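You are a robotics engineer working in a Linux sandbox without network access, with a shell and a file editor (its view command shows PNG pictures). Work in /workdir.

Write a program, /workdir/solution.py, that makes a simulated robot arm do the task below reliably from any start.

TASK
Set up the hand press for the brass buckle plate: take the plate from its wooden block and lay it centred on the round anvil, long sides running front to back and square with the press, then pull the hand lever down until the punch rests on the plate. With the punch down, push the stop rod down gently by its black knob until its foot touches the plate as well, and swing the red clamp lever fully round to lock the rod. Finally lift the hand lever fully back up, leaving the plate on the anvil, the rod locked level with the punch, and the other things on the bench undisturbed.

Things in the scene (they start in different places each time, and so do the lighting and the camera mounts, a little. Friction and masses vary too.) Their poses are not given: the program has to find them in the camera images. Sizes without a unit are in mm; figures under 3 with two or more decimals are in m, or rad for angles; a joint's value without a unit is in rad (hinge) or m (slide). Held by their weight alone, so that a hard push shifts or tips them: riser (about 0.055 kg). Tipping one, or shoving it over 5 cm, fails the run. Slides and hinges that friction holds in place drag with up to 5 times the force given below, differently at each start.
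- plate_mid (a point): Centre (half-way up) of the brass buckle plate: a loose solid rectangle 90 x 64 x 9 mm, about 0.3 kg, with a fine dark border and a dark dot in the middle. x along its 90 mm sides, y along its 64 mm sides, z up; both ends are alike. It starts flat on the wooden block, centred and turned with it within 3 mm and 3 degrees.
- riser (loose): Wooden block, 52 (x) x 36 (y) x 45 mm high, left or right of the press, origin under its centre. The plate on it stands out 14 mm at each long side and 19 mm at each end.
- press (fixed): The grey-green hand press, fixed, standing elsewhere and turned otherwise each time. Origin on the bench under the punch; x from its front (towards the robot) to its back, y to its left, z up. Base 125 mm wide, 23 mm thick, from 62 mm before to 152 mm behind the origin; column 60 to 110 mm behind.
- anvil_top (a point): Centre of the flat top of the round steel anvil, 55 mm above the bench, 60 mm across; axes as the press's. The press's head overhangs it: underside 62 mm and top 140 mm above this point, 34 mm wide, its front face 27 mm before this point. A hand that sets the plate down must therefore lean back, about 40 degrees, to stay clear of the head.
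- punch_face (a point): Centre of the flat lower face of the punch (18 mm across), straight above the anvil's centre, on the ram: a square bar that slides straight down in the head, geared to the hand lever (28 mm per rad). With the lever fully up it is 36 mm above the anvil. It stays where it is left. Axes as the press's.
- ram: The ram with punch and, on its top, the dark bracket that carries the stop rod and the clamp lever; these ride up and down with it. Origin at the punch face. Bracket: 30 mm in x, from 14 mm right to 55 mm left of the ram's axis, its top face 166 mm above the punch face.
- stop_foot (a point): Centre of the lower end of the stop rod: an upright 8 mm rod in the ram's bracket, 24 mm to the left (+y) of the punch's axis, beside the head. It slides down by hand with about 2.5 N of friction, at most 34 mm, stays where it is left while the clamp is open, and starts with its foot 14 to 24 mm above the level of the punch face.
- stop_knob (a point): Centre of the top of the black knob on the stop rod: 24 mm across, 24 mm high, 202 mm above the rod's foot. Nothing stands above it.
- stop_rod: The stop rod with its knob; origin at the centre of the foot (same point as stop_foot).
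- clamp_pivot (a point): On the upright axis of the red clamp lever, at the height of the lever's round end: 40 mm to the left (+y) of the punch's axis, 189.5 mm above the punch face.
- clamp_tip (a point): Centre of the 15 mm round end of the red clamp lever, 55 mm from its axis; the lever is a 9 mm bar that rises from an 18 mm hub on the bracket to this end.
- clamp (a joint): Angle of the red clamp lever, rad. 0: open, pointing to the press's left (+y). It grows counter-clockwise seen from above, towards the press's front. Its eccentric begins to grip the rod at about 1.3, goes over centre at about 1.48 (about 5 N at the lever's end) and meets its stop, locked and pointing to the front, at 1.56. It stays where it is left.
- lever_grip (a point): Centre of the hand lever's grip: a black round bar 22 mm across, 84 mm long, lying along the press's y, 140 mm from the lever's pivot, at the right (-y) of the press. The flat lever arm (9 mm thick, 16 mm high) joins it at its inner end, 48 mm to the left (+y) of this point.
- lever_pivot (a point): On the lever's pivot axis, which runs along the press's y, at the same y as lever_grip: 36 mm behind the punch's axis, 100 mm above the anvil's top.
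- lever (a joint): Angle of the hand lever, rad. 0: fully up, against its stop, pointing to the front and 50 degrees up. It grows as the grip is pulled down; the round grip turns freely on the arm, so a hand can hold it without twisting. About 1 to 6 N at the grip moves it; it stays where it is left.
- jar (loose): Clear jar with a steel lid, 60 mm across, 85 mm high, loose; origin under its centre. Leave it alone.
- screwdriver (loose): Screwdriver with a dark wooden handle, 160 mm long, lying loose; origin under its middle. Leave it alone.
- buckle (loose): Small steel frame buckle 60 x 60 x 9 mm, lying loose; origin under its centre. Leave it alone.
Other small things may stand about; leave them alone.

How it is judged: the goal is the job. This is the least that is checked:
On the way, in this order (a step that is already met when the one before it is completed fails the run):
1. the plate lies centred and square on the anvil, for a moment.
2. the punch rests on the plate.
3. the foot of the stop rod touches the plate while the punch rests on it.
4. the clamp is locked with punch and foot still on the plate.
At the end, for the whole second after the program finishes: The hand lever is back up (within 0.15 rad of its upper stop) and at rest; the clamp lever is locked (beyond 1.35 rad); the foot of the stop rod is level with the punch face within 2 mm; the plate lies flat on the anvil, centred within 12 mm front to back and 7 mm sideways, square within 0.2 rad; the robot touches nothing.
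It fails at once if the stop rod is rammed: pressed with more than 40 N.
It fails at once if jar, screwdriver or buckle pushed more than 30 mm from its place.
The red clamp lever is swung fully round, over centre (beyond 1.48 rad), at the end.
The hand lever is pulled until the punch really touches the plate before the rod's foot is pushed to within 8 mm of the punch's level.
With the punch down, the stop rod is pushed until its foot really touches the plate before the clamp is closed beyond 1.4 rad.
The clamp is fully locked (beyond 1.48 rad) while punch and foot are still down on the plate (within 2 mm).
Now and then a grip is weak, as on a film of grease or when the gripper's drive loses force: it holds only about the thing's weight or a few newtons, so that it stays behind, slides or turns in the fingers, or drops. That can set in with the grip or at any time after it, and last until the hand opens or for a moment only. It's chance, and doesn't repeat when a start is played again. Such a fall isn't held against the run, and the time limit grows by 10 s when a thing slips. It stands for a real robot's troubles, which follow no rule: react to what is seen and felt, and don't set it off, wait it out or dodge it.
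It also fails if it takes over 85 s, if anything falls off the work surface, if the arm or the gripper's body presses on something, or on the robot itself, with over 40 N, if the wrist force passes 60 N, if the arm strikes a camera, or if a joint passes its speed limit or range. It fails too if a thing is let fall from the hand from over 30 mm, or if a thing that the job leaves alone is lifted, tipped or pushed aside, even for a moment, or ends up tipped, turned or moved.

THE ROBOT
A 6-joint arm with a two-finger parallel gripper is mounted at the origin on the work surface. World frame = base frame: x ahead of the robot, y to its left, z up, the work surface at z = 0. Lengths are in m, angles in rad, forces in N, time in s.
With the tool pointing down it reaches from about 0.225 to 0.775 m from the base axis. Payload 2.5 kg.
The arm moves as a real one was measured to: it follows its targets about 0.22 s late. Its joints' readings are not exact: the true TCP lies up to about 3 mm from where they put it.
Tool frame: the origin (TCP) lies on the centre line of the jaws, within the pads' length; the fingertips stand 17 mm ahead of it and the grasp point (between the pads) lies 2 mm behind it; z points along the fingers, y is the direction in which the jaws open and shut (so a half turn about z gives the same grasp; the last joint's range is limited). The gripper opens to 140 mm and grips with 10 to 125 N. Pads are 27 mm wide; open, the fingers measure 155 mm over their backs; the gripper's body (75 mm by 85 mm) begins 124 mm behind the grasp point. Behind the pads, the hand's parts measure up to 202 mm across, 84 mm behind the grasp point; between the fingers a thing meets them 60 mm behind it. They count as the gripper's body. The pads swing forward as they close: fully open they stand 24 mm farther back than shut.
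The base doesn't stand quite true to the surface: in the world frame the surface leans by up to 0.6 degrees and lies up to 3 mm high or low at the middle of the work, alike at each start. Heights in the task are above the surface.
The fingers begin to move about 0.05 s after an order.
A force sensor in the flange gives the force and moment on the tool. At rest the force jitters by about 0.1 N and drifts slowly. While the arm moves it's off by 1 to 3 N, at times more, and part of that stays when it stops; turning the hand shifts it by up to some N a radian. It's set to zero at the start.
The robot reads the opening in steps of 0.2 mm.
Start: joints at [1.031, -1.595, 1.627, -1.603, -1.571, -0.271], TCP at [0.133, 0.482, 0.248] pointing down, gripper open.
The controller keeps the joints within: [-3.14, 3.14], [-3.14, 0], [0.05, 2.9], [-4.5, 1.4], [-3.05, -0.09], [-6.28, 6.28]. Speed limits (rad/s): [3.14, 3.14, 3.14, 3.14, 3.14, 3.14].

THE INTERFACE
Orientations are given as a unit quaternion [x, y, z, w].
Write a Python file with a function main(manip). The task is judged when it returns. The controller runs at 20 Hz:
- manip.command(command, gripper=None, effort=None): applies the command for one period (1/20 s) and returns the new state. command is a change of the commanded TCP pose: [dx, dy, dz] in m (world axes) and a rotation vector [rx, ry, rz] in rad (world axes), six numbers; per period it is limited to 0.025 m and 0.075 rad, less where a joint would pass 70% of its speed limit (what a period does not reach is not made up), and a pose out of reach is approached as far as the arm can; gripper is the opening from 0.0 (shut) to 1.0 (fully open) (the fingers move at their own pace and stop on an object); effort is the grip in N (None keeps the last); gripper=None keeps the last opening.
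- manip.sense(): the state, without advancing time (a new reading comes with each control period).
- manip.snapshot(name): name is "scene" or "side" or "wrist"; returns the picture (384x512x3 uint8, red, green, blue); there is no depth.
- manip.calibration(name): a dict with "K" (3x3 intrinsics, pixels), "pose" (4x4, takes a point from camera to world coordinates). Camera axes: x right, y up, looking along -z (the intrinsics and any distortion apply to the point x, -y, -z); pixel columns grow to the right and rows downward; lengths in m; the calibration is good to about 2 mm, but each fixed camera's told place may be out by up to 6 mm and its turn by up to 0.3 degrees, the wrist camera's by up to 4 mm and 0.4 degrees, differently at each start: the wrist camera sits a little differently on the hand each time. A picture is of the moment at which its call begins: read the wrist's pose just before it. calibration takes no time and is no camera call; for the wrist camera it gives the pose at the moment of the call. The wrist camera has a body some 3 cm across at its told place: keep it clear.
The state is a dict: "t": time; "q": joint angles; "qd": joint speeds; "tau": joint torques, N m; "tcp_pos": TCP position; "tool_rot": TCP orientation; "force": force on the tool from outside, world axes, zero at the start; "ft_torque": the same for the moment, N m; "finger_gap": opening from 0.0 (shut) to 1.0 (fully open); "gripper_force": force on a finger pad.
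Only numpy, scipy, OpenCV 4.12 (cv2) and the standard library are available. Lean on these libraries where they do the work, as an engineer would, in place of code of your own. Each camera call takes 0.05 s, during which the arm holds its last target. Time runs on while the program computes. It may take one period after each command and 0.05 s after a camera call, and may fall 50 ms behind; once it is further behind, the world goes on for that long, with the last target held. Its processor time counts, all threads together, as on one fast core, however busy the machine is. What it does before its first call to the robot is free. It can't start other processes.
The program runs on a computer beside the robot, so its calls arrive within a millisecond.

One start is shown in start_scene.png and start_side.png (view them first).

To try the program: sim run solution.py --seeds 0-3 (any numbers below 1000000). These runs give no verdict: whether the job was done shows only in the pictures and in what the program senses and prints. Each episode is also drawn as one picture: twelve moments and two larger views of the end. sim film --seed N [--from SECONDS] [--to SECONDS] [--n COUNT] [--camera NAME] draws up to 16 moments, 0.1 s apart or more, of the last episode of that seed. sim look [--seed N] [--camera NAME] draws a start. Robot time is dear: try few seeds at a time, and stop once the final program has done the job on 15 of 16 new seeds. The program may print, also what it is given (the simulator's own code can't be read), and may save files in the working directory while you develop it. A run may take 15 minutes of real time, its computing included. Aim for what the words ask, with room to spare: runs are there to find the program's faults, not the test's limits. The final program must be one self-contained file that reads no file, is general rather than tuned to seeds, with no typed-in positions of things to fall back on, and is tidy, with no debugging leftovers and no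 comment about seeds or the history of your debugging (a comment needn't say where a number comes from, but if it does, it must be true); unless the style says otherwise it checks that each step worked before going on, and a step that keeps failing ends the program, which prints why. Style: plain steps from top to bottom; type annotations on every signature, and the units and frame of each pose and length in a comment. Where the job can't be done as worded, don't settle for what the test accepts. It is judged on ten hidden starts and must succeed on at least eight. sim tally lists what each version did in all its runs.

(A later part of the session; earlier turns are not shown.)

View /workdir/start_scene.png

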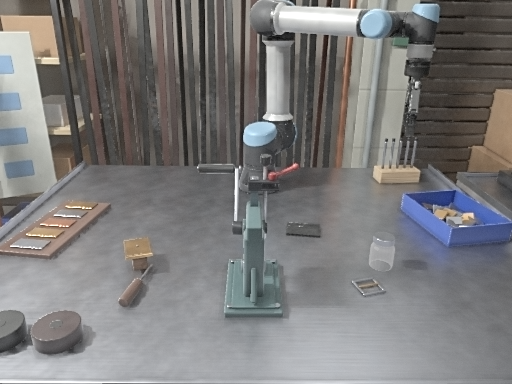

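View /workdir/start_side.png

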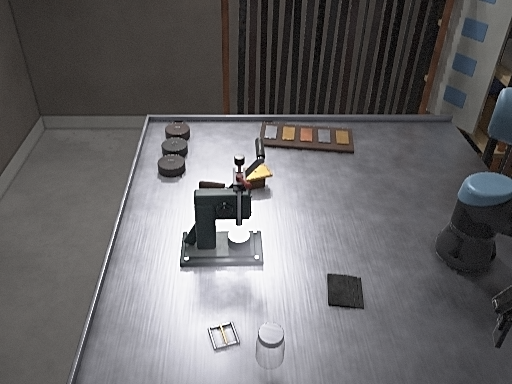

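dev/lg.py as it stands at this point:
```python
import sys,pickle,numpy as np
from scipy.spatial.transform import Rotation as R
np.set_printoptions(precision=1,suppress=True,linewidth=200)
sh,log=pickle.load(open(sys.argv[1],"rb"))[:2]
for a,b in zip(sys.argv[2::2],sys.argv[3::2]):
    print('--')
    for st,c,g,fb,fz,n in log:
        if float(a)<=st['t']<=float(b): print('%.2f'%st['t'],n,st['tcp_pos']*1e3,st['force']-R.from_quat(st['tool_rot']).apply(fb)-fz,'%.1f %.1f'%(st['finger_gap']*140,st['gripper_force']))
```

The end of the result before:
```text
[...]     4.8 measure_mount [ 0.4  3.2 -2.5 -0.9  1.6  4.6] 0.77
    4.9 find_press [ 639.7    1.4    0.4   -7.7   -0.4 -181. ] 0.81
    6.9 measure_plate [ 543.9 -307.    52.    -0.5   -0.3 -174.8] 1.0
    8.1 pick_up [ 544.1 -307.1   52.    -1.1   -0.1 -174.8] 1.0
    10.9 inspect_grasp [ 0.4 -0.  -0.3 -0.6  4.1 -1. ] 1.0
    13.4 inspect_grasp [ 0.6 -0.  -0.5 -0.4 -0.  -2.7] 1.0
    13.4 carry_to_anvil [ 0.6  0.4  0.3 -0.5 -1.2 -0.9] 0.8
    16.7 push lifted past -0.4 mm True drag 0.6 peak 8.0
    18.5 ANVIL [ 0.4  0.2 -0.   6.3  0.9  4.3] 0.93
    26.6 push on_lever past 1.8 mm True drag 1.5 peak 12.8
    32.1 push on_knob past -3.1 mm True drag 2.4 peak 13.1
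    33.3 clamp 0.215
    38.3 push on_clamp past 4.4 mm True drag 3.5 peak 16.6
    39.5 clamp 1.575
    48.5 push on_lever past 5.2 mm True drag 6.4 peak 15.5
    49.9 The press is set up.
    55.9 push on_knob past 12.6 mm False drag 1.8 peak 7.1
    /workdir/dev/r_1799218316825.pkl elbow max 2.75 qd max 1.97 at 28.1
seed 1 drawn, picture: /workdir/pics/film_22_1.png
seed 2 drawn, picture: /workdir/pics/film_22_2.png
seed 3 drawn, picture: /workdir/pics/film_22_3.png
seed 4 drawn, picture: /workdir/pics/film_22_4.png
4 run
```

```bash
cd /workdir; python3 dev/lg.py dev/r_1799218321341.pkl 52.6 55.5 | awk 'NR%3==0';  python3 dev/lg.py dev/r_1799218316825.pkl 35.2 38.3 | awk 'NR%2==0'; sim film --seed 1 --from 49 --to 57 --n 4 --camera side
```

View /workdir/pics/film_22_1.png

```text
52.66 push [611.1  79.4 315.3] [ 0.4 -0.4  0.9] 0.0 0.0
52.81 push [611.1  79.4 314.3] [ 0.5 -0.5  0.6] 0.0 0.0
52.96 push [611.1  79.4 313.4] [-0.2 -0.2  2.5] 0.0 0.9
53.11 push [611.1  79.4 312.3] [-0.1 -0.1  2.4] 0.0 0.9
53.26 push [611.1  79.4 311.3] [-0.1  0.   2.2] 0.0 0.9
53.41 push [611.1  79.4 310.2] [-0.4 -0.5  2.4] 0.0 0.9
53.56 push [611.1  79.4 309.2] [-0.3  0.1  2.2] 0.0 0.9
53.71 push [611.1  79.3 308.1] [-0.6 -0.   2.6] 0.0 0.9
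53.86 push [611.1  79.3 307.1] [-0.3 -0.7  2.4] 0.0 0.9
54.01 push [611.1  79.3 306. ] [-0.5 -0.4  2.5] 0.0 0.9
54.16 push [611.1  79.3 305. ] [-0.6 -0.6  2.2] 0.0 0.9
54.31 push [611.1  79.3 303.9] [-0.7 -0.4  2.6] 0.0 1.1
54.46 push [611.1  79.3 303.3] [-1.9 -0.5  6.7] 0.0 3.2
54.61 push [611.1  79.3 302.3] [-1.8 -0.7  6.5] 0.0 3.1
54.76 push [611.1  79.3 301.2] [-1.4 -0.3  6. ] 0.0 3.1
54.91 push [611.1  79.3 300.1] [-1.2 -0.2  6.4] 0.0 3.0
55.06 push [611.1  79.3 299.1] [-1.4  0.1  6.1] 0.0 2.9
55.21 push [611.1  79.3 298. ] [-1.8  0.2  6. ] 0.0 2.9
55.36 push [611.1  79.3 297.4] [-0.3 -0.2  2.4] 0.0 1.1
35.21 push [616.2  88.3 258.6] [1.4 3.2 0.6] 18.0 1.2
35.31 push [612.3  85.3 258.7] [ 0.7  3.4 -0.1] 18.0 1.2
35.41 push [608.6  82.  258.7] [-1.   4.2  0.1] 18.0 1.2
35.51 push [605.2  78.3 258.7] [-0.7  3.9  1.4] 18.0 1.2
35.61 push [602.2  74.4 258.7] [0.3 3.8 0.9] 18.0 1.2
35.71 push [599.7  70.4 258.7] [-1.   3.6  0.9] 18.0 1.2
35.81 push [597.9  67.1 258.8] [-0.2  3.5  0.2] 18.0 1.2
35.91 push [596.7  64.5 258.8] [-0.3  2.9  1.1] 18.0 1.1
36.01 push [595.9  62.7 258.8] [-0.1  2.7  1.2] 18.0 1.1
36.11 push [595.4  61.5 258.8] [-0.6  3.9  1.2] 18.0 1.1
36.21 push [595.1  60.5 258.8] [-0.1  3.3  1. ] 18.0 1.1
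36.31 push [594.8  59.8 258.8] [-0.2  3.2  1.3] 18.0 1.1
36.41 push [594.6  59.1 258.8] [-0.4  2.9  1.1] 18.0 1.1
36.51 push [594.4  58.4 258.8] [-0.4  3.   0.7] 18.0 1.1
36.61 push [594.2  57.7 258.8] [-0.6  2.9  1.4] 18.0 1.1
36.71 push [594.   57.  258.8] [-1.   3.   0.7] 18.0 1.1
36.81 push [593.9  56.3 258.8] [-0.9  3.   1.4] 18.0 1.1
36.91 push [593.7  55.6 258.8] [-0.7  2.9  1. ] 18.0 1.1
37.01 push [593.5  55.  258.8] [-0.6  2.8  0.7] 18.0 1.1
37.11 push [593.4  54.3 258.8] [-0.9  3.1  0.3] 18.0 1.1
37.21 push [593.3  53.6 258.8] [-0.8  3.4  0.9] 18.0 1.1
37.31 push [593.1  52.9 258.9] [-1.6  3.1  0.9] 18.0 1.1
37.41 push [593.   52.2 258.9] [-1.   3.5  0.9] 18.0 1.1
37.51 push [592.9  51.5 258.9] [-1.3  2.8  1.5] 18.0 1.1
37.61 push [592.8  51.  258.9] [-1.   5.2  1.2] 18.0 2.2
37.71 push [592.8  50.6 258.9] [0.2 7.4 0.7] 18.0 3.4
37.81 push [592.8  50.2 258.9] [1.3 9.4 0.6] 18.0 4.5
37.91 push [592.8  49.9 258.9] [ 1.5 11.2  0.3] 18.0 5.7
38.01 push [592.8  49.5 258.9] [ 2.5 14.1  0.5] 18.0 6.9
38.11 push [592.8  49.1 259. ] [ 3.8 16.2  0.9] 18.0 8.1
38.21 push [592.8  49.5 259. ] [ 2.3 13.2  1.2] 18.0 6.7
picture: /workdir/pics/part_1_1.png
```

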